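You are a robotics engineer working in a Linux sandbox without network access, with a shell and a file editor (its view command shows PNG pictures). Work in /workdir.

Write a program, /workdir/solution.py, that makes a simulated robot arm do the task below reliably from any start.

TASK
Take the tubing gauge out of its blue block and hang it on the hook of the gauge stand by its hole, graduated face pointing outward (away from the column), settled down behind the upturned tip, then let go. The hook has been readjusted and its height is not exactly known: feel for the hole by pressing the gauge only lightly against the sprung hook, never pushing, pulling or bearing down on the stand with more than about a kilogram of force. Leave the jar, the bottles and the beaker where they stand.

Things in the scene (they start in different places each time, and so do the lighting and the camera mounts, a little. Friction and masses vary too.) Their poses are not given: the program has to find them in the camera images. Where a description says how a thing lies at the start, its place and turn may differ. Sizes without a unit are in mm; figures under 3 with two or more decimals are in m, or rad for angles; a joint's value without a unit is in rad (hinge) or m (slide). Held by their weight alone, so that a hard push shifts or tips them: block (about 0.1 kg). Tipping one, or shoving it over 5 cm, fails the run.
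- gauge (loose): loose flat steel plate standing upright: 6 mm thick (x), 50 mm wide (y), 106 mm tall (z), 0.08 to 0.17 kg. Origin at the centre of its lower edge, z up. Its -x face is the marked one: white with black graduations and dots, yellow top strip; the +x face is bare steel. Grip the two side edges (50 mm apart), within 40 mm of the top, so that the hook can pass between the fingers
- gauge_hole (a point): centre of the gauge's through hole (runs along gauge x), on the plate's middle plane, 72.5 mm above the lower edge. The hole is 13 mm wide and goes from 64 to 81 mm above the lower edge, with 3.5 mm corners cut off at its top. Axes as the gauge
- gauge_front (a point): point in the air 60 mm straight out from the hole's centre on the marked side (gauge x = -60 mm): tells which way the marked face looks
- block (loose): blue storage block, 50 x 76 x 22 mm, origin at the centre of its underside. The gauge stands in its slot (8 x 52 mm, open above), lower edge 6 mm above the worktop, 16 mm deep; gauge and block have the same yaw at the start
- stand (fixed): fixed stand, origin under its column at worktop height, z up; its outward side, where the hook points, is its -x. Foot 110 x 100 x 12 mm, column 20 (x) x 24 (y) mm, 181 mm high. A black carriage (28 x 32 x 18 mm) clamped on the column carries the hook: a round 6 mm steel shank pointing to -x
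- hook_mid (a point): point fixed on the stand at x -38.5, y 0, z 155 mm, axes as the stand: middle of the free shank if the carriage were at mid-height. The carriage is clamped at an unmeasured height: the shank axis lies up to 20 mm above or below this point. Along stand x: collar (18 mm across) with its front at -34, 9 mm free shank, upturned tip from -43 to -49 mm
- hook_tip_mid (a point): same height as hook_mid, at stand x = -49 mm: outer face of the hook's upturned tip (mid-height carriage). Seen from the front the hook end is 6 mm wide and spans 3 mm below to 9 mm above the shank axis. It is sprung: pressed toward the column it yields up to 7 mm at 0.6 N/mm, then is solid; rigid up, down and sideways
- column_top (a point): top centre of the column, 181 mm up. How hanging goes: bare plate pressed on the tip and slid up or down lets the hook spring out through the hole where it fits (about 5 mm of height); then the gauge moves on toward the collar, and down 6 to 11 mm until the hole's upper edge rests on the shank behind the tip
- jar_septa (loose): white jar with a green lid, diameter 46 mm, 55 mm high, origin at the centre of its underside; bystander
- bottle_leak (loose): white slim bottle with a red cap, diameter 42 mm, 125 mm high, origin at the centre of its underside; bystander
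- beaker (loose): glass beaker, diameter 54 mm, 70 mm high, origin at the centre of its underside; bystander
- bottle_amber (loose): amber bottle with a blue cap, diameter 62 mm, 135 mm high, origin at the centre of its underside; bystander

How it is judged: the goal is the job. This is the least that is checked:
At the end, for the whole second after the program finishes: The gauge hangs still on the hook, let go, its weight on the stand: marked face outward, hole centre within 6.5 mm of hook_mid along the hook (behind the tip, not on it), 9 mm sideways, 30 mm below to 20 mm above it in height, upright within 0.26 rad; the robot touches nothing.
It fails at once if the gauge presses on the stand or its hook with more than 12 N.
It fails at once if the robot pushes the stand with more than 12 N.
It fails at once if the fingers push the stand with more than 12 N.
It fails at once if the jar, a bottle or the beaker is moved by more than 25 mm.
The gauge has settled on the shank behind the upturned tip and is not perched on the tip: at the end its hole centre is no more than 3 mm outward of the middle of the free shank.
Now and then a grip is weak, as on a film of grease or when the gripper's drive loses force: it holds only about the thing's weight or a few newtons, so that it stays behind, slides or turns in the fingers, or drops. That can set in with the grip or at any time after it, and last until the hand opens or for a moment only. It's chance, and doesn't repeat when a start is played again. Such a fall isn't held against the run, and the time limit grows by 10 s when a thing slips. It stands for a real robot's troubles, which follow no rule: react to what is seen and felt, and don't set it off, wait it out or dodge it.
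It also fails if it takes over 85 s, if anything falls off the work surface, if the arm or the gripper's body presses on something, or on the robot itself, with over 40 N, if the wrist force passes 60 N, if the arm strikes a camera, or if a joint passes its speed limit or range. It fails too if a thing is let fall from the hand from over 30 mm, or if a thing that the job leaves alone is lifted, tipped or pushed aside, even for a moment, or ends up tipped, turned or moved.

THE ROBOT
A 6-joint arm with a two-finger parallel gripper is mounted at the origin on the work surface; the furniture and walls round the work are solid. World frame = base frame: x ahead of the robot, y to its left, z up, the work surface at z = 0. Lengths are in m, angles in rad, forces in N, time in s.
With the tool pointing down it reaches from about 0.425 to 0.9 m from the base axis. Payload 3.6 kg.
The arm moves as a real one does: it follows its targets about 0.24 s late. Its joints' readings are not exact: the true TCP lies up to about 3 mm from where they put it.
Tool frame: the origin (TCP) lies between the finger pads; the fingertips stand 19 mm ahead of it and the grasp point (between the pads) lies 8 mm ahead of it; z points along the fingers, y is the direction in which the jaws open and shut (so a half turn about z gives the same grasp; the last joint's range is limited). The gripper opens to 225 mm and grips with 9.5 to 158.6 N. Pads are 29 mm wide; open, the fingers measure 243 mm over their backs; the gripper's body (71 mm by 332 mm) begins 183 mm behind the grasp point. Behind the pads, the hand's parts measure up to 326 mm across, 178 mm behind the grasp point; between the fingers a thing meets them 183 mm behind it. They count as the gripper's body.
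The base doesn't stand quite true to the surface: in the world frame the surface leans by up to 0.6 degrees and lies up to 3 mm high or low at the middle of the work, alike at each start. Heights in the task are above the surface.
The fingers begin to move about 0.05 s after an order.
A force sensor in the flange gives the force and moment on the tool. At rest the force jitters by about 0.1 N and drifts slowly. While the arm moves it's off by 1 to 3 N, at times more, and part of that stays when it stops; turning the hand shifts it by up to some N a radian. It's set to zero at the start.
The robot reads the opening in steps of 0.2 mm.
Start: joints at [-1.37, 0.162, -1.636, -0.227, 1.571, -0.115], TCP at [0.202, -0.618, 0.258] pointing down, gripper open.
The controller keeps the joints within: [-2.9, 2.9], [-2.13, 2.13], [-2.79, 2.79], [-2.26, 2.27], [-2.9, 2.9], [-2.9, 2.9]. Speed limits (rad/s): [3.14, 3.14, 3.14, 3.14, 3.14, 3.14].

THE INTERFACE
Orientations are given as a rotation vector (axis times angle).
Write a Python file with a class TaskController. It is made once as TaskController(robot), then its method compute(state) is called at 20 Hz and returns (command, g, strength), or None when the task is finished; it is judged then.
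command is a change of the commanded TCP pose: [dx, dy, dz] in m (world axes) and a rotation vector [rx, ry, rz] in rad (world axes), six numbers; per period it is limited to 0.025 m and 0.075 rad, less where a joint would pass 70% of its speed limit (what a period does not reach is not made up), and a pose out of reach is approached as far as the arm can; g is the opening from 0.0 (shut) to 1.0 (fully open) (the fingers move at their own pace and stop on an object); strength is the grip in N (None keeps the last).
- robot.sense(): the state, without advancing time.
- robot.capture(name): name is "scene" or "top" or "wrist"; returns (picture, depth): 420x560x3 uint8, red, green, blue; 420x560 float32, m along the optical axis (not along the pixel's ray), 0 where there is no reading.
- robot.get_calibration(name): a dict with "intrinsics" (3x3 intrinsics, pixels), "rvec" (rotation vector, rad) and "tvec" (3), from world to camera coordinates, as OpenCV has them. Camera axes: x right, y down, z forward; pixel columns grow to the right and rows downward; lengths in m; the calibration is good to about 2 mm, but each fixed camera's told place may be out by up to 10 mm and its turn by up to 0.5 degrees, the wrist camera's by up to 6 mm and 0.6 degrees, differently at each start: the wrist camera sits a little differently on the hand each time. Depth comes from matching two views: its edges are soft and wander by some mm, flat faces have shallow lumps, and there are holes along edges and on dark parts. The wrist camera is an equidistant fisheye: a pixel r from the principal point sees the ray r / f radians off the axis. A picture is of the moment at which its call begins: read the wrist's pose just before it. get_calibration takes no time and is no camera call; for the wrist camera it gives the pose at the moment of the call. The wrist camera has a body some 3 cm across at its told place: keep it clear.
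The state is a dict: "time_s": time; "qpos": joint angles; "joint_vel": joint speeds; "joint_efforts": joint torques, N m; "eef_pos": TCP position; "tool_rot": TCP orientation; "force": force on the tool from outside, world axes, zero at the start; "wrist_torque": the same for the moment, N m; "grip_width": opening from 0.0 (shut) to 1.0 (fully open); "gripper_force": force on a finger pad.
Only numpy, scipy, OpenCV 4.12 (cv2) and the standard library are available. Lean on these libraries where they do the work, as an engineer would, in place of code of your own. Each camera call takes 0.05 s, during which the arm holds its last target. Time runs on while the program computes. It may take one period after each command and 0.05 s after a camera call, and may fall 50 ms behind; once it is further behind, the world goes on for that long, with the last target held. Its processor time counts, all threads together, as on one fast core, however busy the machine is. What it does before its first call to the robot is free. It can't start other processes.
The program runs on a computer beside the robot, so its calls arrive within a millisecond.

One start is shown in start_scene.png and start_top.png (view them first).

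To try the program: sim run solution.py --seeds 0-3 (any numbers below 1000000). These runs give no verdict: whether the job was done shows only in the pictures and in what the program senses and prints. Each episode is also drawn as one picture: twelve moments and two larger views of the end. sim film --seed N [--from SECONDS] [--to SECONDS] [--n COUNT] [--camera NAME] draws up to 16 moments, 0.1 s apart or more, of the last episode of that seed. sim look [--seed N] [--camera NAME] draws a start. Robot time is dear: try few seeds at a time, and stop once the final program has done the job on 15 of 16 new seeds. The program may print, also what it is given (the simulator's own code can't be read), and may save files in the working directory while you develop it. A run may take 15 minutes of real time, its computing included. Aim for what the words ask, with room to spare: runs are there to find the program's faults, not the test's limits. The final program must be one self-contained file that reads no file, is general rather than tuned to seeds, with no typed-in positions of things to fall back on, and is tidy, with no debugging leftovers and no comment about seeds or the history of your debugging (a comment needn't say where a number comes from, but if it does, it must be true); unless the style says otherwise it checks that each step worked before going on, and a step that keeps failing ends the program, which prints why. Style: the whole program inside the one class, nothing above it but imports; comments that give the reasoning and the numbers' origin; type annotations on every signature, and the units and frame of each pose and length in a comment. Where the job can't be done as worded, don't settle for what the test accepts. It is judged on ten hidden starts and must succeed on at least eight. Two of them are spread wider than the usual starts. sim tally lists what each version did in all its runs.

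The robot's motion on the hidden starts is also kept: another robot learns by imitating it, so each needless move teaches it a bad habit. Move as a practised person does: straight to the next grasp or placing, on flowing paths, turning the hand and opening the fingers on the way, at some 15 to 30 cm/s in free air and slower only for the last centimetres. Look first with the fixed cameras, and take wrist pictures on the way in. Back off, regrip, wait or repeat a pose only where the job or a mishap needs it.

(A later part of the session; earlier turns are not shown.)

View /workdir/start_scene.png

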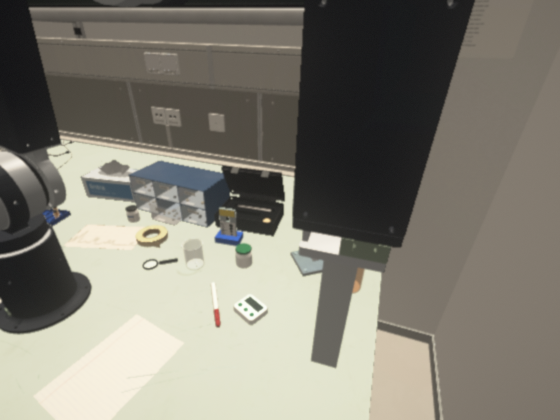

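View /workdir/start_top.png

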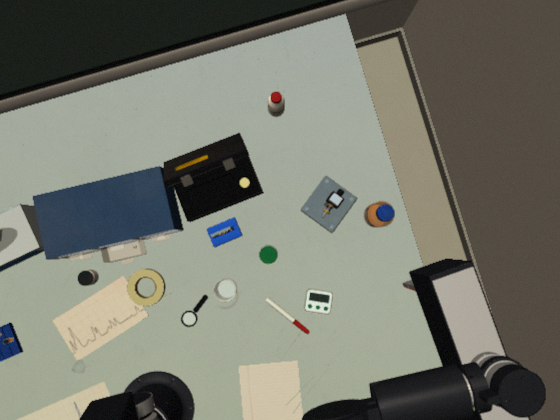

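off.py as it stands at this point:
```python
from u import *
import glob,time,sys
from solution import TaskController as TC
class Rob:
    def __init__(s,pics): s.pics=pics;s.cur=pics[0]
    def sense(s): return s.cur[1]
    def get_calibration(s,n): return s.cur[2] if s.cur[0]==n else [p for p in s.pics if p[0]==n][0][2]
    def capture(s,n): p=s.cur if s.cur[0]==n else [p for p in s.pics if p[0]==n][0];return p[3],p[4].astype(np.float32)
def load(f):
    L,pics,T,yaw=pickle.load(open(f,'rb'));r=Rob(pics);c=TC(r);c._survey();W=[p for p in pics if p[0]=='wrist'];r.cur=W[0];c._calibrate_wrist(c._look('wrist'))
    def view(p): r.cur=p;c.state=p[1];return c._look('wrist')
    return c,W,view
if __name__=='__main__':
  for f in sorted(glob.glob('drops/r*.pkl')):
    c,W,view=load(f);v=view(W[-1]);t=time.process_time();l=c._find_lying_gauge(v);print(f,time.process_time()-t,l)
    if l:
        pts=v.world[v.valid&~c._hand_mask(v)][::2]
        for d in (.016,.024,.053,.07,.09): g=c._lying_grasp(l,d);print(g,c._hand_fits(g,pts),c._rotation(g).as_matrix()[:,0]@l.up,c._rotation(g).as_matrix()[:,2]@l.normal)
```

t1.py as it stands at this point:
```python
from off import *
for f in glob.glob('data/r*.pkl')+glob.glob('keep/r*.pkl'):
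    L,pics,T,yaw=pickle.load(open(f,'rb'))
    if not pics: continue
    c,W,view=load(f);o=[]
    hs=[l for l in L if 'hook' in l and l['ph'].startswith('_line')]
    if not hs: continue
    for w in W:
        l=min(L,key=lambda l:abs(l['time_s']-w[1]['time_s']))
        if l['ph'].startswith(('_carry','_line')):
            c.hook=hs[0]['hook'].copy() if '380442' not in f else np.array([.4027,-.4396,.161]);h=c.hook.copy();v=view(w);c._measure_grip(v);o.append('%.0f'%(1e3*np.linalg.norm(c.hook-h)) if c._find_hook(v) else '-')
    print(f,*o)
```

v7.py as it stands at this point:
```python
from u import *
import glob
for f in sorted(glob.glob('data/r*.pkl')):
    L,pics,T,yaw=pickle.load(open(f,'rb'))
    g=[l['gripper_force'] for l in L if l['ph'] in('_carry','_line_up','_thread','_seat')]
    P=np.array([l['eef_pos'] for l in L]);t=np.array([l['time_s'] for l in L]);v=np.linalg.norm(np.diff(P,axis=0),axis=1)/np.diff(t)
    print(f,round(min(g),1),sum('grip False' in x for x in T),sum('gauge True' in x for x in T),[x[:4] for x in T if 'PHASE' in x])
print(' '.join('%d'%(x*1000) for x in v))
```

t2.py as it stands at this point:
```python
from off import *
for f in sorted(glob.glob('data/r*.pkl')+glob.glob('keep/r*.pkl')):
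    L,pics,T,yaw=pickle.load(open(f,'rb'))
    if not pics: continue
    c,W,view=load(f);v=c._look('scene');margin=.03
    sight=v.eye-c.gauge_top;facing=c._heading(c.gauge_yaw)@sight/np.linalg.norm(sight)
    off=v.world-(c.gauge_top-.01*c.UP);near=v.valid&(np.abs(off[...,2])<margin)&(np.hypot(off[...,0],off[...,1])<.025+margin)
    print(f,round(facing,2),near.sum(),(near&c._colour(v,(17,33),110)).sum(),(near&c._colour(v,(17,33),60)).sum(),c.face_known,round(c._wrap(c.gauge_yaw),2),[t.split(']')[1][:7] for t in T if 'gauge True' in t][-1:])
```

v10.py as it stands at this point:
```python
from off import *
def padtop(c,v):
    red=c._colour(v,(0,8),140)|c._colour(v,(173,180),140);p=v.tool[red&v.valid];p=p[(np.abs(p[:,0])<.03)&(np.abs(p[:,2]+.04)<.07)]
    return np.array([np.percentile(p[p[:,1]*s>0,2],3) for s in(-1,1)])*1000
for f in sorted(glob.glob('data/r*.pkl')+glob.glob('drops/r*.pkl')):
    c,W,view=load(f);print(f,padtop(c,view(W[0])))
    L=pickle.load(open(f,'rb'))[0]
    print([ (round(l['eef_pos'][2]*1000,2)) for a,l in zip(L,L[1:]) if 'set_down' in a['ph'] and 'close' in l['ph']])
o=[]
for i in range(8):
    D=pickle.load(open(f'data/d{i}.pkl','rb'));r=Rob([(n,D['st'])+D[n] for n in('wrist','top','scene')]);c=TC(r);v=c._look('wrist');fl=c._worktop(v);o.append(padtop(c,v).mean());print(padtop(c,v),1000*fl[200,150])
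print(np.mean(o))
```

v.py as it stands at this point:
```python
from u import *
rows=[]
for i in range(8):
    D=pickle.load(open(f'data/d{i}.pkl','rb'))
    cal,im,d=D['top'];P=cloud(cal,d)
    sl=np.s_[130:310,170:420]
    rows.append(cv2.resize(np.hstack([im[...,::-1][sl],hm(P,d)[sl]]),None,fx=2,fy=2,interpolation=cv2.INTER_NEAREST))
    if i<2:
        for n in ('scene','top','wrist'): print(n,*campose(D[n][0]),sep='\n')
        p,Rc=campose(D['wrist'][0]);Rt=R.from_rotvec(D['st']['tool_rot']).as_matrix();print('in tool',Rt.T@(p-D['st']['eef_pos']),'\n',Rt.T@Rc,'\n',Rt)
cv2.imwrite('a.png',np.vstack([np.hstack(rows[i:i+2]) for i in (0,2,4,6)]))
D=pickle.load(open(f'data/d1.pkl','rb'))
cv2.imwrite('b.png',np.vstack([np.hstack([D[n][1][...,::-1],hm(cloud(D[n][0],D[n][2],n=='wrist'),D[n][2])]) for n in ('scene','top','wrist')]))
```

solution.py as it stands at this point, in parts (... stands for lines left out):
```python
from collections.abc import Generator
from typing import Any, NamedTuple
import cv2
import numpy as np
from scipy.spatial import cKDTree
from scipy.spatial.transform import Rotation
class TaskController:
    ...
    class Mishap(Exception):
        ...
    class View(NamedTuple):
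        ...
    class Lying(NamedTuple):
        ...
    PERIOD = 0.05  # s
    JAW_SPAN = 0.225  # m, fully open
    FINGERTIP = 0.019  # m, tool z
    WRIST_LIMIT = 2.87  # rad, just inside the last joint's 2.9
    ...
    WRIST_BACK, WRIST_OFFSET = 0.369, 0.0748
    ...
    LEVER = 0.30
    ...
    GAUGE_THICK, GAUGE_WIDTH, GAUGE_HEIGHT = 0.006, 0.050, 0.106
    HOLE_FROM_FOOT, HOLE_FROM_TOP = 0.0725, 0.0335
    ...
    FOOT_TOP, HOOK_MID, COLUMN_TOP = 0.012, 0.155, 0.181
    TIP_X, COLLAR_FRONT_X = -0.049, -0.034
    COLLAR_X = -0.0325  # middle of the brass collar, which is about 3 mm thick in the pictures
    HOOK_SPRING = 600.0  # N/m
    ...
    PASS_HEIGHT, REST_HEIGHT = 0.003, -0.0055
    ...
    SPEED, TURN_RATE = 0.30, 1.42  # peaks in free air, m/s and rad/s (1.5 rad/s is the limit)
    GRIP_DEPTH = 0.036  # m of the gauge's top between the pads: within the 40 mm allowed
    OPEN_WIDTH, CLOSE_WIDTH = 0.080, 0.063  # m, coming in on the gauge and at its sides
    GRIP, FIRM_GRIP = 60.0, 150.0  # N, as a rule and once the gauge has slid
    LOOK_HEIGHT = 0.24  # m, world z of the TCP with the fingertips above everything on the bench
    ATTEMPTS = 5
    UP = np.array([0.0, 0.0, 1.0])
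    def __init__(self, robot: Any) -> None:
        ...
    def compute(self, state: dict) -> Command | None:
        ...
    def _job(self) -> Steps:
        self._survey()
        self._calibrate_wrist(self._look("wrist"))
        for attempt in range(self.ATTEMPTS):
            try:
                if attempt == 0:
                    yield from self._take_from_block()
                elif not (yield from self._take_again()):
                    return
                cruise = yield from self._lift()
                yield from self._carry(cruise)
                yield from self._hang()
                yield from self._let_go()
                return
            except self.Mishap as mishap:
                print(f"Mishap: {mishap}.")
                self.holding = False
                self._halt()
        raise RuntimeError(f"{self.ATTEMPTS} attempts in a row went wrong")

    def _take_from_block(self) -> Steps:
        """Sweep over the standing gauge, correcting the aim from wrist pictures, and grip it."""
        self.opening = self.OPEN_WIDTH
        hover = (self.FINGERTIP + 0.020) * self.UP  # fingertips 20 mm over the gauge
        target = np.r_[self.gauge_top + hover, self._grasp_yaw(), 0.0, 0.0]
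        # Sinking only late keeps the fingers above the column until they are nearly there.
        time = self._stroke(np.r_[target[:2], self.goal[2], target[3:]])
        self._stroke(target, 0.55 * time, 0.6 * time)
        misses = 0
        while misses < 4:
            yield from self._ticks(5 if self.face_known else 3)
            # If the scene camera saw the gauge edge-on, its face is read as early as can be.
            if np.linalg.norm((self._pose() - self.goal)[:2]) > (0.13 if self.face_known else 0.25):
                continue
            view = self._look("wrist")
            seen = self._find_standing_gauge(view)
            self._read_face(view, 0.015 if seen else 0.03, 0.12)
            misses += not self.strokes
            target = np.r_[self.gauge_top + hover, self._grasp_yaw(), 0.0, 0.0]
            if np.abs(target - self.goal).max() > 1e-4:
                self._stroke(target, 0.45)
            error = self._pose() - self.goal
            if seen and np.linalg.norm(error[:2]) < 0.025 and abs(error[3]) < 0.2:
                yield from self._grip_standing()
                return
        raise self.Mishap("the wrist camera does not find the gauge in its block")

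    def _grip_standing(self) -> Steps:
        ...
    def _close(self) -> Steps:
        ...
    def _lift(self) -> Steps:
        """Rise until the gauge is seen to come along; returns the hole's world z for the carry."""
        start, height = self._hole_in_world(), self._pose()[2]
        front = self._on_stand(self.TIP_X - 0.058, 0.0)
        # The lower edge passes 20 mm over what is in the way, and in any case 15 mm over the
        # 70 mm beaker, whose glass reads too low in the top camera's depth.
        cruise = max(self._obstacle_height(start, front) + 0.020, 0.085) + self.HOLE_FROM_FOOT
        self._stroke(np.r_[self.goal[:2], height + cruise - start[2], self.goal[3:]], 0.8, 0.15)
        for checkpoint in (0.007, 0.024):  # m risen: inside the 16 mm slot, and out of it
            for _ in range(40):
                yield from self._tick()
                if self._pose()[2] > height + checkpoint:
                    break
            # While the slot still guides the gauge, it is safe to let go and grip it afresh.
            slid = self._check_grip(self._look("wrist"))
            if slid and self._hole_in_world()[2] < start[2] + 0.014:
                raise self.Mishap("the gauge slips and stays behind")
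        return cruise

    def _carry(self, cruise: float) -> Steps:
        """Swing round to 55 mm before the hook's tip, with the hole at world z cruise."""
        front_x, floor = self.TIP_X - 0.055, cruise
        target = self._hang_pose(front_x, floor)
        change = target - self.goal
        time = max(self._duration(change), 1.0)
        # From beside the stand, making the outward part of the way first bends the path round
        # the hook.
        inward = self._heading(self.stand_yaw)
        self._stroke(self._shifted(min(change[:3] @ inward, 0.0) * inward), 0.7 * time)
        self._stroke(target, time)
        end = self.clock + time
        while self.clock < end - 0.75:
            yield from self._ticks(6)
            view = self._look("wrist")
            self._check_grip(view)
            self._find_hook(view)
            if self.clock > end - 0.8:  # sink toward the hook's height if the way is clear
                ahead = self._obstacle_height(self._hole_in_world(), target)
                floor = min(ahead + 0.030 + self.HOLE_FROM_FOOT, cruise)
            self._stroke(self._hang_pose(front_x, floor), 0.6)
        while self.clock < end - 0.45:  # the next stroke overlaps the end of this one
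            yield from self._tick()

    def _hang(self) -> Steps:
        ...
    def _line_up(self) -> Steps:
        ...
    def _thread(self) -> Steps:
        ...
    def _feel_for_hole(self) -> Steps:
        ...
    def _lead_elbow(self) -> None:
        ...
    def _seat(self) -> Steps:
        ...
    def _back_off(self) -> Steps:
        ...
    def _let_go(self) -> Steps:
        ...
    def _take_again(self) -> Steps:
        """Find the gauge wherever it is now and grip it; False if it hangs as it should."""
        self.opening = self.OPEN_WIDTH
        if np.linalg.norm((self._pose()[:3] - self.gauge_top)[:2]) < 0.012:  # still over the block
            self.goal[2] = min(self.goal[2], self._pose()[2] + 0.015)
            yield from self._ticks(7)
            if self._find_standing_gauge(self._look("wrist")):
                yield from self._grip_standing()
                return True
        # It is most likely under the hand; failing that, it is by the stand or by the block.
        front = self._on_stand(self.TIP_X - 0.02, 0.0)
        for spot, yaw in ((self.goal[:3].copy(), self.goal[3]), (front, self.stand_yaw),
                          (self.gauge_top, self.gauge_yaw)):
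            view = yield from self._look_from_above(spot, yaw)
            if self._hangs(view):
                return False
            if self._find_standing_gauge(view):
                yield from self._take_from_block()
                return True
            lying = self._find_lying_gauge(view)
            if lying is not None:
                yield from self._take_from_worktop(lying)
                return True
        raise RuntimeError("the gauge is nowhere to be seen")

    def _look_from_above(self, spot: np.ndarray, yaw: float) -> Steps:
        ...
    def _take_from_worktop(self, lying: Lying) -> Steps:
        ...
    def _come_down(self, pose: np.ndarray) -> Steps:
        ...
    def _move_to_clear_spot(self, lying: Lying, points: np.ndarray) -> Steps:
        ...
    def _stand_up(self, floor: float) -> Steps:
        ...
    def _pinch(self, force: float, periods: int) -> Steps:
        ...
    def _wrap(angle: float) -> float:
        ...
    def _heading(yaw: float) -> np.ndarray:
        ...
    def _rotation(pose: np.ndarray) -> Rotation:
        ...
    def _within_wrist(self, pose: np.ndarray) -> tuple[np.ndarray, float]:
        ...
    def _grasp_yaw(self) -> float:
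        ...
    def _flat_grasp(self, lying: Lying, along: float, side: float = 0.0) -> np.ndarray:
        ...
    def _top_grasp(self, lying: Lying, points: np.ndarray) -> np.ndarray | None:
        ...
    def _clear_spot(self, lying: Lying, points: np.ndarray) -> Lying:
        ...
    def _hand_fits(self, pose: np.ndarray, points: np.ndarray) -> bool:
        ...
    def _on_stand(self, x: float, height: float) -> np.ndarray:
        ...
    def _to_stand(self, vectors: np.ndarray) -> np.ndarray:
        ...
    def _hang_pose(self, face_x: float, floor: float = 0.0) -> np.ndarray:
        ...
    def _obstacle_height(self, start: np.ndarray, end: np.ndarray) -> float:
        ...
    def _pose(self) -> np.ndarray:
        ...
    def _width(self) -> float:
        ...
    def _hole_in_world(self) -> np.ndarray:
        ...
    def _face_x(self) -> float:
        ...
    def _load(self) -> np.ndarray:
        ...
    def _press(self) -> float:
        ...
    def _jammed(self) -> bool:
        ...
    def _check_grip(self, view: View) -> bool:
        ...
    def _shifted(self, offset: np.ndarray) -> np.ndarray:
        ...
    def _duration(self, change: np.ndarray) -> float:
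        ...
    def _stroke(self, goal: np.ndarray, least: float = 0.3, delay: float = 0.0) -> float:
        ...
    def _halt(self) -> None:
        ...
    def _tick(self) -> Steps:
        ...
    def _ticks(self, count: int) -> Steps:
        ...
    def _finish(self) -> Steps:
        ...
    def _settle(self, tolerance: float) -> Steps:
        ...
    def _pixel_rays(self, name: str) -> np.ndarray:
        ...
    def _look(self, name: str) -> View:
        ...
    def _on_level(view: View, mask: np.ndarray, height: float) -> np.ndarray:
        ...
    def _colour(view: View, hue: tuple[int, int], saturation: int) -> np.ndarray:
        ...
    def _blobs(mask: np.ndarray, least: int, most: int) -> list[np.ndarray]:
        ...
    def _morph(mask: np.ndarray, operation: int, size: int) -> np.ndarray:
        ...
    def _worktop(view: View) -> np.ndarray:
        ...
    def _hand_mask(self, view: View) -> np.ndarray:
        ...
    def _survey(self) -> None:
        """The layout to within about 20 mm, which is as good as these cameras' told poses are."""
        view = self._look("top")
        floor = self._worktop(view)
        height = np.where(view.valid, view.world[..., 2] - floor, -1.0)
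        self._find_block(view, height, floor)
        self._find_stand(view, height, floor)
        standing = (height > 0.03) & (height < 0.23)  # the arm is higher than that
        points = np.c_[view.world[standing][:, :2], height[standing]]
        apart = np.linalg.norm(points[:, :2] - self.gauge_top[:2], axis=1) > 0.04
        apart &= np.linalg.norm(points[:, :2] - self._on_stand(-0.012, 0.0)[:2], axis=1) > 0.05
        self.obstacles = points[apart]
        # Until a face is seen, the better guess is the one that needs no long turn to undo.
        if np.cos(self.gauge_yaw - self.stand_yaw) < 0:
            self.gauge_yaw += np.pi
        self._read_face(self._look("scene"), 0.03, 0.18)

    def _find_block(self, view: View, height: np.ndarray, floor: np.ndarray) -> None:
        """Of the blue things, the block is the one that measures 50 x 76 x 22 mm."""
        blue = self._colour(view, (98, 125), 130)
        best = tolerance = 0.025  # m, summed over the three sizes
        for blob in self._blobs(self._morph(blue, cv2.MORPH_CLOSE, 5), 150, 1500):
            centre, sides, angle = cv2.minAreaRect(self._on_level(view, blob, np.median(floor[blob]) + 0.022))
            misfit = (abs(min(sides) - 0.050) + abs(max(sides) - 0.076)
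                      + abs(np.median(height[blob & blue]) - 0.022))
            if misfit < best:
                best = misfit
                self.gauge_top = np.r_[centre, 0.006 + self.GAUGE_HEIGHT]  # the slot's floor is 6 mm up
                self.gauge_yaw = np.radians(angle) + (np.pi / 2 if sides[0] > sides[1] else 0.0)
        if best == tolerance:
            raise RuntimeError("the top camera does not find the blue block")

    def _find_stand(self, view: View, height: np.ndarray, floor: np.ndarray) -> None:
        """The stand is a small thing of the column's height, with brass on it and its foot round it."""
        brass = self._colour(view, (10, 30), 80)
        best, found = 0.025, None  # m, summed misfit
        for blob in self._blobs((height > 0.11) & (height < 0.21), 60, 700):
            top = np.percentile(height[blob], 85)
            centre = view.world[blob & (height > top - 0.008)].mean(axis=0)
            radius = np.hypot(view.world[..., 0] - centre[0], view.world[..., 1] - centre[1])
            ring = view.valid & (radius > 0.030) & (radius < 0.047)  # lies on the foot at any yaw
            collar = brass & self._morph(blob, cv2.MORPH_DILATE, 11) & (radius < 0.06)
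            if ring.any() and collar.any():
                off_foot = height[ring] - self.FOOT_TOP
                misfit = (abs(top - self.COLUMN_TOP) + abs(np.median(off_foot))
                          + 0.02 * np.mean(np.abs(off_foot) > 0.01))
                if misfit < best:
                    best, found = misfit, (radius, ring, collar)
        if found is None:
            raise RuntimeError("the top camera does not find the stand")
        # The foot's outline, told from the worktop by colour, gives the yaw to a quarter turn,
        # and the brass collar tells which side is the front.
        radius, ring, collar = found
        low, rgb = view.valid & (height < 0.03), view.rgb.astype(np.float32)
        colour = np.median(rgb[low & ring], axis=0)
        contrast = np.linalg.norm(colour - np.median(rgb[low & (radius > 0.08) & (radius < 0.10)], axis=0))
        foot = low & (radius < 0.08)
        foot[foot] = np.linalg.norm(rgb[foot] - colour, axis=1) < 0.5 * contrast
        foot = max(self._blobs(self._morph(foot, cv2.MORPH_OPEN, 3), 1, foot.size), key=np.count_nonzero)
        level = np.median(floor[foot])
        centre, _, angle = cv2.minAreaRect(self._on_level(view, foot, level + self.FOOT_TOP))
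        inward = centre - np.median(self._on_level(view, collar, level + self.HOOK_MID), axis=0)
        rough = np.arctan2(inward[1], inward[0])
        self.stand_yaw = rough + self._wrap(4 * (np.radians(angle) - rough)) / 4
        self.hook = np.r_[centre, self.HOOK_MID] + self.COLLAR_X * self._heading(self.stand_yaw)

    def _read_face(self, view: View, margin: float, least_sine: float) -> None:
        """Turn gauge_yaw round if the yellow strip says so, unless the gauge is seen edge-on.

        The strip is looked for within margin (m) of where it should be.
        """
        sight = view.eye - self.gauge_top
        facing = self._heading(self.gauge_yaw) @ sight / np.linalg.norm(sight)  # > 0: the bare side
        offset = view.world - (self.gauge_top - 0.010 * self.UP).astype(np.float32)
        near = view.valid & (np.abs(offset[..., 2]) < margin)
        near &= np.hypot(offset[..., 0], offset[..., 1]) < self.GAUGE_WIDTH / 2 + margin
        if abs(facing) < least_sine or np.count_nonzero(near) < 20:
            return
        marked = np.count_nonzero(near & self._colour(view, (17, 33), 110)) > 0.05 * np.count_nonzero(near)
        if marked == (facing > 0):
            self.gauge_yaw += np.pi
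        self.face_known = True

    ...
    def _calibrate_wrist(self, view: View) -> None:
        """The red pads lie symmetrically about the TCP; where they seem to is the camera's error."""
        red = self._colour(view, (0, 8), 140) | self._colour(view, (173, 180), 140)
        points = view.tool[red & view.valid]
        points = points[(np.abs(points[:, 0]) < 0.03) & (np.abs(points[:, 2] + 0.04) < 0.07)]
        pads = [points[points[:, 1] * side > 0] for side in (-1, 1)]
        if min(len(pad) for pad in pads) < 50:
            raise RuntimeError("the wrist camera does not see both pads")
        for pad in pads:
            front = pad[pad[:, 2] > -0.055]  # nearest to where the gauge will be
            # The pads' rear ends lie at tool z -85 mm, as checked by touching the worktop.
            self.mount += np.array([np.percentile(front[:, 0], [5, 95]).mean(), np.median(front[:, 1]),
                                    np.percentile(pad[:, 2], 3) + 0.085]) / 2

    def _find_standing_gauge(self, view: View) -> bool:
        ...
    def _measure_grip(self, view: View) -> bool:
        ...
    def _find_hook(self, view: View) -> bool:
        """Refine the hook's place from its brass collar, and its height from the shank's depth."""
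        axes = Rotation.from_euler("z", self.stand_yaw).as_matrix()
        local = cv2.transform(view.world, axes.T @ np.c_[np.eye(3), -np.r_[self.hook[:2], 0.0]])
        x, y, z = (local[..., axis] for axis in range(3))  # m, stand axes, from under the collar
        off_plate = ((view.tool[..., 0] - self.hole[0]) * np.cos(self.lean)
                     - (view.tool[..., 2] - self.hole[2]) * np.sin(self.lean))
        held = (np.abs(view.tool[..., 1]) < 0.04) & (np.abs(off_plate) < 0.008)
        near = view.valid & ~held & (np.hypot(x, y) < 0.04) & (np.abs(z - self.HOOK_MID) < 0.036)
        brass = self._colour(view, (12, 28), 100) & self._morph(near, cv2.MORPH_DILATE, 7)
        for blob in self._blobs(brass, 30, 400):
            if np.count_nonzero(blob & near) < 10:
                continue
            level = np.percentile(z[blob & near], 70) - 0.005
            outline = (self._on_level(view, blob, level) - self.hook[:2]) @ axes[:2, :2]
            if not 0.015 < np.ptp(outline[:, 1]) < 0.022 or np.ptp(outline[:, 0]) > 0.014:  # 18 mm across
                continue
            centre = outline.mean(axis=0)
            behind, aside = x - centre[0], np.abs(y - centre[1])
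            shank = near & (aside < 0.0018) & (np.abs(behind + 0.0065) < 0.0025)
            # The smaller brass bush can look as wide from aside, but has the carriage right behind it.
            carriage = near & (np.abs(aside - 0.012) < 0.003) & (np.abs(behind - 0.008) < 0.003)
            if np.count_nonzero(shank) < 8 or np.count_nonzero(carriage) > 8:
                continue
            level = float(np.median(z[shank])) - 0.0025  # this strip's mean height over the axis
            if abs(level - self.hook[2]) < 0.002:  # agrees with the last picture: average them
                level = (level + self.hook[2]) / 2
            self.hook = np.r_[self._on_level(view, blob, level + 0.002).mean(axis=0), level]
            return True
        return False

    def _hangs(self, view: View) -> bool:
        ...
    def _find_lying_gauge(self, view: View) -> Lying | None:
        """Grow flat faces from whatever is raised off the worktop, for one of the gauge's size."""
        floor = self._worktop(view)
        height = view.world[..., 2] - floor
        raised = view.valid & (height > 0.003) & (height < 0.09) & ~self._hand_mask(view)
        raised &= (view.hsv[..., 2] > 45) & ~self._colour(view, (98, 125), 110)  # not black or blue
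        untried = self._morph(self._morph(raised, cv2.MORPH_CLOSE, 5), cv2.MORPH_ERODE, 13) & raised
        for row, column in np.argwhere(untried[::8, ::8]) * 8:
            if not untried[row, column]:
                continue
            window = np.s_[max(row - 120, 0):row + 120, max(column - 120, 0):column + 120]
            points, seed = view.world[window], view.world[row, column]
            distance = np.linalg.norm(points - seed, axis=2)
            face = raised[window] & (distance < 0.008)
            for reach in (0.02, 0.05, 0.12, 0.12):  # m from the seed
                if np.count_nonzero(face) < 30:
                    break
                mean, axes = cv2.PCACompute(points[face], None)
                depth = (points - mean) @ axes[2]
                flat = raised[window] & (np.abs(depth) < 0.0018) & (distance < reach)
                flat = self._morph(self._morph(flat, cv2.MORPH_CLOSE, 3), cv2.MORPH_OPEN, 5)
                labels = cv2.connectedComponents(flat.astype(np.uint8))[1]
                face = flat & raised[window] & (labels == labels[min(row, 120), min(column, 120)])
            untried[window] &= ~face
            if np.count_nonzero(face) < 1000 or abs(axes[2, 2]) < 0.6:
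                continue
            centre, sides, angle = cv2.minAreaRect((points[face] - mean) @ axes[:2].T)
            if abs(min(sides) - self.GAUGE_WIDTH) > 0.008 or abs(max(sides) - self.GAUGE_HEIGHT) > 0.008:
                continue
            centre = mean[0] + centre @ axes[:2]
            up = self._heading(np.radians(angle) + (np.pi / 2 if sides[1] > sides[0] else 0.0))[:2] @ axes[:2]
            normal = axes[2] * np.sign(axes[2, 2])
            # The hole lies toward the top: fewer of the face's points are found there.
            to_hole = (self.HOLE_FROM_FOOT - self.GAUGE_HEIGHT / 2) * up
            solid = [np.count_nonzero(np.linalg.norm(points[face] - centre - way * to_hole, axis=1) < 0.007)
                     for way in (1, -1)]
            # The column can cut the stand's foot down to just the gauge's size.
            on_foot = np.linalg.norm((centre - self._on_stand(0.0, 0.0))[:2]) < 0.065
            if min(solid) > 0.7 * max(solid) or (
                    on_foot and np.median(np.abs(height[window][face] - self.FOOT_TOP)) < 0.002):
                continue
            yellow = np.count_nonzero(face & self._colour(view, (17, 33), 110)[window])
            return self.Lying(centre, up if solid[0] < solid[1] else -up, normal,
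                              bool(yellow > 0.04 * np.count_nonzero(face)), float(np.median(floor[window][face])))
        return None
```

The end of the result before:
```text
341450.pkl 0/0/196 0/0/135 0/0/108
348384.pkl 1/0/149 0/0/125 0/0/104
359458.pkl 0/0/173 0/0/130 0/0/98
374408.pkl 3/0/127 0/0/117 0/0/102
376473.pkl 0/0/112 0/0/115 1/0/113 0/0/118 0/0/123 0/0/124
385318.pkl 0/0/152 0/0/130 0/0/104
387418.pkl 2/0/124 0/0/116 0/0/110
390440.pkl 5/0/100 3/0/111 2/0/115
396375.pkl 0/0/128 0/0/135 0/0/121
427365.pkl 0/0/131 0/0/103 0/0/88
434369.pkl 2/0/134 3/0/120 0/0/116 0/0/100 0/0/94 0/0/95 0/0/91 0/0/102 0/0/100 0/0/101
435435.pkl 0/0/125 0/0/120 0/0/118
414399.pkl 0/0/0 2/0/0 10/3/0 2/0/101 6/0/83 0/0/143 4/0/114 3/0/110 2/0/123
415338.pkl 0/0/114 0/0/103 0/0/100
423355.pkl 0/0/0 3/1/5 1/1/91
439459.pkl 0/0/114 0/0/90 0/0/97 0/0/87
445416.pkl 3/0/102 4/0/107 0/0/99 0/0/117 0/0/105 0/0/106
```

```bash
cd /workdir; cat > t4.py <<'E'
from off import *
ims=[]
for f in sorted(glob.glob('data/r*.pkl')+glob.glob('keep/r*.pkl')):
    L,pics,T,yaw=pickle.load(open(f,'rb'))
    hs=[l for l in L if 'hook' in l and l['ph'].startswith('_thread')]
    if not pics or not hs: continue
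    c,W,view=load(f);h=hs[-1]['hook'];o=[]
    ws=[w for w in W if min(L,key=lambda l:abs(l['time_s']-w[1]['time_s']))['ph'].startswith('_line')]
    for w in ws[-3:]:
        v=view(w);d=np.linalg.norm(v.world-h,axis=2);r,q=np.argwhere(d<.012).mean(0).astype(int)
        for S in (100,):
          for b in c._blobs(c._colour(v,(12,28),S)&c._morph(d<.012,cv2.MORPH_DILATE,7),30,4000):
            ol=c._to_stand(np.c_[c._on_level(v,b,h[2]+.002)-h[:2],np.zeros(b.sum())]);o.append('%d:%.1fx%.1f S%d'%(b.sum(),np.ptp(ol[:,1])*1e3,np.ptp(ol[:,0])*1e3,np.median(v.hsv[b][:,1])))
    ims.append(np.vstack([v.rgb[r-25:r+25,q-20:q+20,::-1],np.repeat(c._colour(v,(12,28),100)[r-25:r+25,q-20:q+20,None]*np.uint8(255),3,2)]))
    print(f[-10:],*o,'bg',v.hsv[r,q+25],v.hsv[60,100])
cv2.imwrite('a.png',cv2.resize(np.hstack(ims),None,fx=3,fy=3,interpolation=0))
E
python3 t4.py
```

View /workdir/a.png

```text
341450.pkl 70:15.9x3.5 S132 76:15.5x3.4 S132 89:15.7x3.5 S132 bg [104  31 142] [90 30 17]
348384.pkl 78:15.4x3.6 S117 70:15.3x3.3 S115 81:15.1x3.5 S116 bg [111  15 167] [ 37  20 166]
359458.pkl 71:15.8x3.7 S123 83:15.5x3.7 S125 97:15.7x4.3 S125 bg [ 71  17 121] [165  20  26]
374408.pkl 67:15.1x3.3 S115 77:15.7x3.1 S114 84:15.5x3.2 S114 bg [102  10 131] [114  58  22]
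376473.pkl 87:14.7x3.9 S119 90:14.8x4.0 S119 89:14.8x4.0 S120 bg [  0   2 123] [ 20  29 130]
385318.pkl 79:15.3x4.2 S123 72:15.9x2.7 S121 86:15.1x3.2 S122 bg [ 98  12 164] [ 60   1 175]
387418.pkl 83:16.1x3.6 S130 90:15.8x4.1 S134 102:16.2x4.5 S134 bg [108  18 139] [120  23  34]
390440.pkl 84:15.5x3.4 S132 94:16.6x4.0 S132 106:15.8x4.0 S134 bg [ 12   9 136] [ 17  32 145]
396375.pkl 102:15.2x4.3 S121 86:15.6x3.0 S119 95:16.1x3.1 S121 bg [ 66  10 130] [  2 182 140]
427365.pkl 91:16.4x4.0 S130 109:16.5x4.9 S132 117:16.3x5.0 S133 bg [ 26  19 108] [ 20  34 159]
434369.pkl 94:15.0x4.0 S120 92:15.0x4.0 S119 92:15.0x4.0 S118 bg [ 90   7 147] [ 38  19 105]
435435.pkl 83:15.7x3.2 S128 83:15.6x3.5 S130 92:15.6x3.2 S131 bg [113  26 155] [179 179 127]
414399.pkl 135:16.2x12.2 S126 136:16.2x12.1 S126 133:16.2x11.5 S126 bg [150   2 164] [135   3 166]
415338.pkl 86:15.6x3.7 S122 93:15.8x4.0 S124 104:15.6x4.1 S127 bg [ 60   9 114] [23 88 26]
423355.pkl 107:14.8x14.1 S145 136:15.2x14.8 S139 153:16.1x14.1 S137 bg [ 56  11 160] [ 50  14 160]
439459.pkl 94:15.9x3.9 S137 103:15.8x4.8 S138 102:15.6x5.0 S138 bg [ 30  16 128] [ 27  18 131]
445416.pkl 109:16.0x4.3 S137 109:16.2x4.8 S137 114:15.5x4.9 S139 bg [ 19  30 136] [ 21  27 133]
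```

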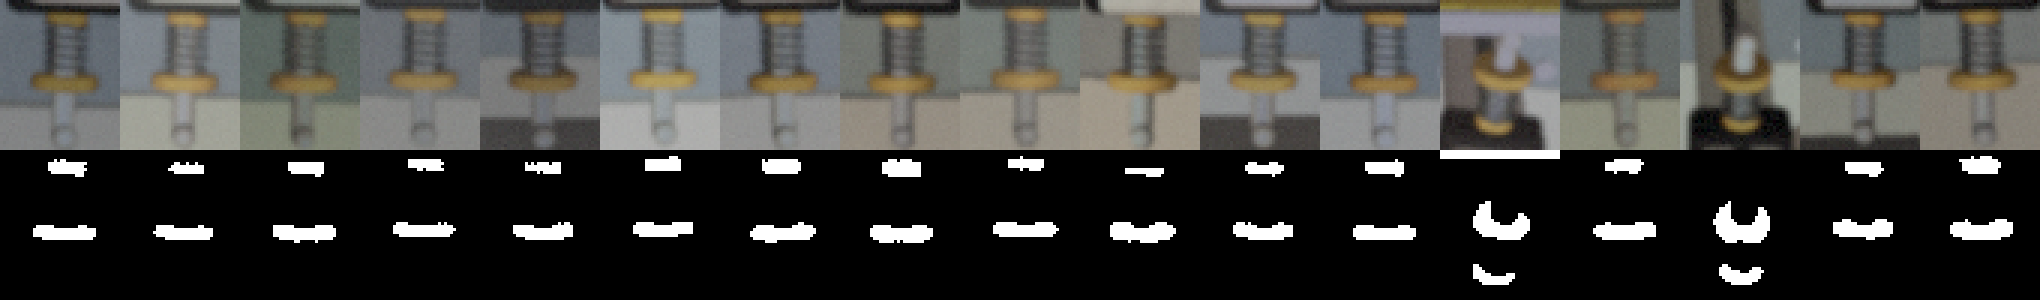

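```bash
cd /workdir; python3 - <<'E'
s=open('solution.py').read()
s=s.replace("brass = self._colour(view, (12, 28), 100) &","brass = self._colour(view, (10, 30), 75) &")
s=s.replace('''            if not 0.015 < np.ptp(outline[:, 1]) < 0.022 or np.ptp(outline[:, 0]) > 0.014:  # 18 mm across
''','''            if not 0.0135 < np.ptp(outline[:, 1]) < 0.023 or np.ptp(outline[:, 0]) > 0.020:  # 18 mm across
''')
s=s.replace("np.count_nonzero(carriage) > 8","np.count_nonzero(carriage) > 15")
s=s.replace("marked = np.count_nonzero(near & self._colour(view, (17, 33), 110)) > 0.05 * np.count_nonzero(near)","marked = np.count_nonzero(near & self._colour(view, (17, 35), 65)) > 0.08 * np.count_nonzero(near)")
a=s.index("        self._stroke(np.r_[self.goal[:2], height + cruise");b=s.index("        return cruise")
s=s[:a]+'''        raised = np.r_[self.goal[:2], height + cruise - start[2], self.goal[3:]]
        self._stroke(raised, 0.8, 0.15)
        for checkpoint in (0.007, 0.024):  # m risen: inside the 16 mm slot, and out of it
            for _ in range(40):
                yield from self._tick()
                if self._pose()[2] > height + checkpoint:
                    break
            slid = self._check_grip(self._look("wrist"))
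            if slid and self._hole_in_world()[2] < start[2] + checkpoint / 2:
                # The arm runs on for some 15 mm, and the grip may catch again meanwhile. Letting
                # go is safe only if the gauge is then still well down in its slot.
                self._halt()
                self.goal[2] = min(self.goal[2], self._pose()[2] + 0.015)
                yield from self._ticks(5)
                self._check_grip(self._look("wrist"))
                if self._hole_in_world()[2] < start[2] + 0.008:
                    raise self.Mishap("the gauge slips and stays behind")
                self._stroke(raised, 0.7)
'''+s[b:]
s=s.replace('''            self.goal[2] = min(self.goal[2], self._pose()[2] + 0.015)
            yield from self._ticks(7)
            if self._find_standing_gauge(self._look("wrist")):
                yield from self._grip_standing()
                return True
''','''            yield from self._ticks(6)
            before = self.gauge_top
            # Anywhere but where it stood, it would be toppling.
            if self._find_standing_gauge(self._look("wrist")) and np.linalg.norm(self.gauge_top - before) < 0.007:
                yield from self._grip_standing()
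                return True
            self.gauge_top = before
''')
open('solution.py','w').write(s)
E
python3 t1.py; cat > t5.py <<'E'
from off import *
seen=set()
for f in sorted(glob.glob('data/r*.pkl')+glob.glob('keep/r*.pkl')+glob.glob('drops/r*.pkl')):
    L,pics,T,yaw=pickle.load(open(f,'rb'))
    if not pics or f[-10:] in seen: continue
    seen.add(f[-10:]);c,W,view=load(f);y0=c._wrap(c.gauge_yaw);g0=c.gauge_top.copy()
    v=c._look('top');d=np.linalg.norm((v.world-g0)[...,:2],axis=2);m=(d<.03)&c._colour(v,(90,135),60)
    dh=np.linalg.norm((v.world-c.hook)[...,:2],axis=2);k=c._morph((dh<.02)&(v.world[...,2]>.11),cv2.MORPH_DILATE,7)
    w=view(W[0]);p=w.valid&(np.abs(w.tool[...,0])<.008)&(np.abs(np.abs(w.tool[...,1])-.1125)<.002)&(np.abs(w.tool[...,2]+.03)<.03)
    o=[]
    for x in W[1:]:
        if min(L,key=lambda l:abs(l['time_s']-x[1]['time_s']))['ph'] in('_take_from_block','_take_from_block/_grip_standing','_reach'):
            w2=view(x);s=c._find_standing_gauge(w2);mg=.015 if s else .03
            sight=w2.eye-c.gauge_top;fa=c._heading(c.gauge_yaw)@sight/np.linalg.norm(sight);off=w2.world-(c.gauge_top-.01*c.UP);near=w2.valid&(np.abs(off[...,2])<mg)&(np.hypot(off[...,0],off[...,1])<.025+mg)
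            o.append('%s%.2f:%.2f'%('+' if s else 'x',fa,(near&c._colour(w2,(17,35),65)).sum()/max(near.sum(),1)))
    print(f[-10:-4],'blue',np.percentile(v.hsv[m],[20,80],axis=0).T[:2].astype(int).tolist(),'brass',(k&c._colour(v,(10,30),80)).sum(),'red',np.percentile((w.hsv[p].astype(int)+[90,0,0])%[180,999,999]-[90,0,0],[10,90],axis=0).T.astype(int).tolist(),round(y0,2),*o)
E
python3 t5.py
```

```text
data/r385318.pkl 0 0 0 1 1
data/r387418.pkl - - 0 1 2 2
data/r359458.pkl - - 0 1 1 1
data/r348384.pkl - - 0 0 0 1 1 2
data/r435435.pkl 0 0 1 1 1
data/r341450.pkl - - 0 0 1 1 1
data/r390440.pkl 0 0 1 1 1
data/r374408.pkl 1 0 1 1 1
data/r427365.pkl 0 0 0 2 2 2
data/r434369.pkl - - - - - 17 18 18 19 20 19 19 19 19 19
data/r396375.pkl - - 14 14 14
data/r376473.pkl 1 1 1 0 0 1 1 1 1 1 1
keep/r445416.pkl - - 17 18 18 18 16 16 16 17 17 18 18 18
keep/r415338.pkl 1 1 0 1 1 1
keep/r439459.pkl 4 0 1 0 0 1 2 2 2
keep/r423355.pkl 0 0 - - 4 3 3
keep/r414399.pkl 12 - - - - 13 13 12 13 12 12 13 12
keep/r380442.pkl - - 1 2 0 3 - 3 - - - - - - - - - - - - - - -
keep/r359401.pkl - 0
341450 blue [[108, 109], [211, 217]] brass 22 red [[4, 7], [194, 234], [77, 106]] 1.34 +-0.08:0.10 +0.04:0.00 +0.14:0.00 +0.21:0.00
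348384 blue [[108, 109], [187, 199]] brass 29 red [[4, 7], [137, 177], [70, 104]] 1.32 +-0.10:0.07 +0.04:0.00 +0.15:0.00 +0.22:0.00
359458 blue [[109, 110], [211, 221]] brass 29 red [[4, 7], [138, 215], [70, 121]] 0.87 +-0.01:0.03 +0.11:0.00 +0.20:0.00
374408 blue [[108, 108], [186, 193]] brass 30 red [[3, 7], [155, 203], [64, 106]] 0.2 +0.09:0.00 +0.18:0.00 +0.24:0.00
376473 blue [[107, 108], [131, 220]] brass 30 red [[2, 6], [145, 187], [59, 107]] -2.02 x0.43:0.00 +0.34:0.00 +0.28:0.00
385318 blue [[106, 109], [125, 167]] brass 27 red [[4, 7], [191, 235], [70, 111]] -0.54 +0.23:0.00 x0.23:0.00 +0.23:0.00
387418 blue [[109, 109], [185, 203]] brass 28 red [[3, 7], [194, 237], [63, 111]] -1.24 x0.38:0.00 x0.31:0.00 +0.27:0.00
390440 blue [[110, 110], [180, 185]] brass 31 red [[4, 7], [188, 228], [94, 116]] -0.47 +0.21:0.00 x0.22:0.00 +0.22:0.00
396375 blue [[108, 109], [195, 212]] brass 28 red [[3, 7], [142, 182], [74, 98]] -0.79 +0.33:0.00 x0.28:0.00 x0.25:0.00 +0.25:0.00
427365 blue [[109, 109], [198, 222]] brass 32 red [[3, 7], [193, 235], [84, 96]] 0.29 +-0.04:0.04 +0.08:0.00 +0.18:0.00 +0.24:0.00
434369 blue [[108, 109], [159, 180]] brass 21 red [[2, 6], [151, 186], [75, 100]] 1.18 +-0.11:0.00 +0.05:0.00 +0.17:0.00 +0.24:0.00
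435435 blue [[109, 109], [188, 196]] brass 30 red [[3, 7], [192, 238], [60, 106]] -0.81 +0.26:0.00 x0.24:0.00 x0.22:0.00 +0.24:0.00
380442 blue [[109, 110], [197, 221]] brass 27 red [[4, 6], [194, 232], [91, 104]] -1.68 x0.47:0.00 x0.39:0.00 x0.32:0.00 +0.28:0.00
411431 blue [[108, 109], [181, 193]] brass 28 red [[3, 6], [151, 182], [83, 113]] 0.37 +-0.12:0.07 +-0.00:0.00 +0.08:0.00 +0.15:0.00
423355 blue [[108, 108], [171, 186]] brass 32 red [[3, 7], [191, 239], [62, 107]] -0.91 +0.35:0.00 +0.32:0.00 x0.29:0.00 x0.26:0.00
359401 blue [[108, 108], [183, 201]] brass 32 red [[3, 8], [133, 217], [58, 93]] 0.44 +0.01:0.00 +0.13:0.00 +0.21:0.00
414399 blue [[107, 108], [180, 198]] brass 27 red [[3, 6], [160, 198], [83, 125]] -1.46 x0.36:0.00 x0.28:0.00 +0.23:0.00
415338 blue [[108, 108], [192, 212]] brass 32 red [[4, 7], [144, 229], [74, 100]] -0.99 x0.32:0.00 x0.27:0.00 +0.22:0.00
432387 blue [[108, 109], [166, 188]] brass 24 red [[3, 6], [163, 200], [70, 106]] -2.11 +0.40:0.00 +0.31:0.00 +0.26:0.00
439459 blue [[109, 110], [177, 197]] brass 29 red [[3, 7], [187, 241], [60, 99]] -2.38 +0.34:0.00 +0.27:0.00
445416 blue [[108, 109], [188, 206]] brass 34 red [[3, 7], [189, 242], [60, 88]] 0.42 +0.02:0.00 +0.14:0.00 +0.21:0.00
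```

```bash
cd /workdir; cp solution.py prev.py; python3 - <<'E'
s=open('solution.py').read()
s=s.replace("blue = self._colour(view, (98, 125), 130)\n","blue = self._colour(view, (100, 118), 90) & (height < 0.09)\n")
s=s.replace("red = self._colour(view, (0, 8), 140) | self._colour(view, (173, 180), 140)","red = self._colour(view, (0, 12), 120) | self._colour(view, (172, 180), 120)")
s=s.replace("~self._colour(view, (98, 125), 110)","~self._colour(view, (100, 118), 90)")
s=s.replace("self._read_face(view, 0.015 if seen else 0.03, 0.12)","self._read_face(view, 0.015 if seen else 0.03)").replace('self._read_face(self._look("scene"), 0.03, 0.18)','self._read_face(self._look("scene"), 0.03)')
s=s.replace("margin: float, least_sine: float)","margin: float)").replace("abs(facing) < least_sine","abs(facing) < 0.18").replace("> 0.08 * np.count_nonzero(near)","> 0.05 * np.count_nonzero(near)")
s=s.replace("if seen and np.linalg.norm(error[:2]) < 0.025","if seen and self.face_known and np.linalg.norm(error[:2]) < 0.025")
a=s.index("        # The foot's outline, told");b=s.index("        level = np.median(floor[foot])")
s=s[:a]+'''        # The foot's outline gives the yaw to a quarter turn, and the brass tells the front.
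        radius, collar = found
        smooth = cv2.medianBlur(height.astype(np.float32), 5)
        foot = (radius < 0.085) & (smooth > self.FOOT_TOP / 2) & (smooth < 2 * self.FOOT_TOP)
        foot = max(self._blobs(self._morph(foot, cv2.MORPH_OPEN, 5), 1, foot.size), key=np.count_nonzero)
'''+s[b:]
s=s.replace("(radius, ring, collar)","(radius, collar)")
open('solution.py','w').write(s)
E
cat > t6.py <<'E'
from off import *
import prev
S=[pickle.load(open(f,'rb'))[1] for f in sorted(glob.glob('data/r*.pkl')+glob.glob('keep/r*.pkl'))]
for i in range(8):
    D=pickle.load(open(f'data/d{i}.pkl','rb'));S.append([(n,D['st'])+D[n] for n in('top','scene','wrist')])
for pics in S:
    if not pics: continue
    o=[]
    for K in (prev.TaskController,TC):
        r=Rob(pics);c=K(r);t=time.process_time();c._survey();t=time.process_time()-t;r.cur=[p for p in pics if p[0]=='wrist'][0];c._calibrate_wrist(c._look('wrist'));o.append(np.r_[c.stand_yaw*57.3,c.hook[:2]*1e3,c._wrap(c.gauge_yaw)*57.3,c.gauge_top[:2]*1e3,c.mount*1e3])
    print((o[1]-o[0]).round(1),round(t,3))
E
python3 t6.py
```

```text
[-0.2  0.3  1.5 -0.1  0.   0.1 -0.1  0.  -0.1] 0.03
[-2.1 -1.7 -1.2  0.  -0.2  0.   0.1  0.  -0.1] 0.033
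[-1.3  0.1 -0.1  0.1  0.1 -0.1  0.2  0.  -0. ] 0.032
[92.5 31.8 -9.4 -0.5 -0.1 -0.3  0.   0.  -0.1] 0.033
[ 4.6  0.9 -3.   0.  -0.  -0.   0.2  0.  -0.1] 0.034
[-1.3 -1.7  3.1  0.   0.1 -0.2 -0.   0.  -0.1] 0.033
[ 0.9 -3.8 -1.7  0.1 -0.1  0.1 -0.1  0.  -0.1] 0.038
[ 86.7  21.7 -21.8   0.1   0.1   0.1   0.    0.   -0.1] 0.037
[-1.4 -0.2  2.  -0.   0.6 -0.6  0.1  0.  -0. ] 0.034
[-0.7 -1.1  0.9 -0.1  0.  -0.  -0.1 -0.  -0.1] 0.032
[-3.7 -0.9  0.8  1.2  0.9  0.3  0.1  0.  -0.1] 0.033
[-2.1  0.  -0.8  0.7  0.1  0.1 -0.   0.  -0.1] 0.035
[-0.1 -0.1 -1.2 -0.   0.2 -0.5  0.1  0.   0. ] 0.035
[ 0.3 -0.4 -1.6  0.   0.2  0.  -0.1 -0.  -0.1] 0.036
[ 1.6 -2.  -2.8  0.1 -0.2 -0.1 -0.1  0.  -0.1] 0.032
[-1.  -0.9 -0.2 -0.  -0.1 -0.4  0.1  0.  -0. ] 0.033
[ 2.5 -1.9 -4.5 -0.5  0.  -0.6 -0.1  0.  -0.1] 0.034
[ 0.9 -1.  -1.5  0.1  0.   0.  -0.1  0.  -0.1] 0.034
[-0.3 -0.5 -2.9  1.7  0.5 -0.3  0.   0.  -0. ] 0.037
[ 3.1 -5.7 -2.2 -0.  -0.2 -0.4 -0.1  0.  -0.1] 0.037
[ 0.1 -3.4  2.7 -0.  -0.1 -0.3 -0.1  0.  -0. ] 0.037
[-0.3  1.  -2.1  0.   0.6  0.6  0.   0.  -0.1] 0.035
[-2.7  2.   1.7  0.6 -0.2 -0.   0.2  0.  -0.1] 0.035
[-1.  -3.8  0.4 -0.  -0.2  0.2 -0.1 -0.  -0.1] 0.035
[ 3.6 -1.4 -2.5 -0.  -0.1 -0.2 -0.   0.  -0.1] 0.029
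[ 0.9 -2.3 -0.4  0.1  0.  -0.  -0.   0.  -0.1] 0.034
[-0.6 -0.2 -1.5  0.3 -0.2  0.  -0.   0.  -0.1] 0.031
[ 1.  -1.3 -2.2 -0.  -0.1  0.7  0.   0.  -0.1] 0.034
```

```bash
cd /workdir; python3 - <<'E'
s=open('solution.py').read();p=open('prev.py').read()
a=s.index("        # The foot's outline gives");b=s.index("        level = np.median(floor[foot])")
s=s[:a]+p[p.index("        # The foot's outline, told"):p.index("        level = np.median(floor[foot])")]+s[b:]
s=s.replace("(radius, collar)","(radius, ring, collar)")
open('solution.py','w').write(s)
d=s.replace("        centre, _, angle = cv2.minAreaRect(self._on_level(view, foot, level + self.FOOT_TOP))\n","        centre, _, angle = cv2.minAreaRect(self._on_level(view, foot, level + self.FOOT_TOP));print(round(float(contrast)),np.round(_,3),round(best,4),end=' ')\n").replace("        self.hook = np.r_[centre, self.HOOK_MID] +","        print(round(float(self.stand_yaw-rough),2),np.round(centre,2),end=' ');self.hook = np.r_[centre, self.HOOK_MID] +")
open('prev.py','w').write(d)
E
python3 t6.py | cut -d'[' -f1-3
```

```text
70 [0.102 0.112] 0.0046 0.29 [ 0.49 -0.45] 
75 [0.102 0.112] 0.0045 -0.05 [ 0.6 -0.4] 
88 [0.101 0.111] 0.004 0.16 [ 0.45 -0.46] 
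75 [0.102 0.112] 0.0045 -0.05 [ 0.49 -0.41] 
66 [0.101 0.112] 0.0047 -0.13 [ 0.54 -0.48] 
80 [0.101 0.112] 0.0039 -0.03 [ 0.58 -0.33] 
65 [0.102 0.11 ] 0.0048 0.12 [ 0.5  -0.43] 
66 [0.101 0.112] 0.007 -0.13 [ 0.45 -0.46] 
83 [0.101 0.109] 0.0039 0.04 [ 0.52 -0.39] 
72 [0.1   0.112] 0.004 0.16 [ 0.58 -0.38] 
69 [0.102 0.111] 0.0038 0.2 [ 0.48 -0.39] 
89 [0.102 0.112] 0.0047 0.2 [ 0.56 -0.45] 
93 [0.1   0.108] 0.0052 -0.0 [ 0.54 -0.4 ] 
95 [0.102 0.112] 0.0057 0.14 [ 0.41 -0.46] 
69 [0.102 0.112] 0.0031 0.1 [ 0.56 -0.42] 
102 [0.111 0.101] 0.0065 -0.1 [ 0.47 -0.34] 
97 [0.101 0.111] 0.0026 0.03 [ 0.58 -0.36] 
64 [0.101 0.113] 0.0077 0.02 [ 0.57 -0.4 ] 
78 [0.101 0.112] 0.0029 0.05 [ 0.53 -0.48] 
58 [0.098 0.108] 0.0015 -0.05 [ 0.54 -0.44] 
57 [0.098 0.107] 0.0035 -0.06 [ 0.54 -0.44] 
79 [0.101 0.112] 0.002 -0.04 [ 0.53 -0.48] 
102 [0.111 0.101] 0.0038 -0.12 [ 0.47 -0.34] 
76 [0.098 0.11 ] 0.0039 0.37 [ 0.55 -0.45] 
69 [0.102 0.112] 0.0046 0.1 [ 0.56 -0.42] 
100 [0.101 0.112] 0.0055 0.15 [ 0.58 -0.43] 
88 [0.102 0.112] 0.0051 -0.03 [ 0.46 -0.44] 
72 [0.102 0.112] 0.0041 0.14 [ 0.48 -0.48]
```

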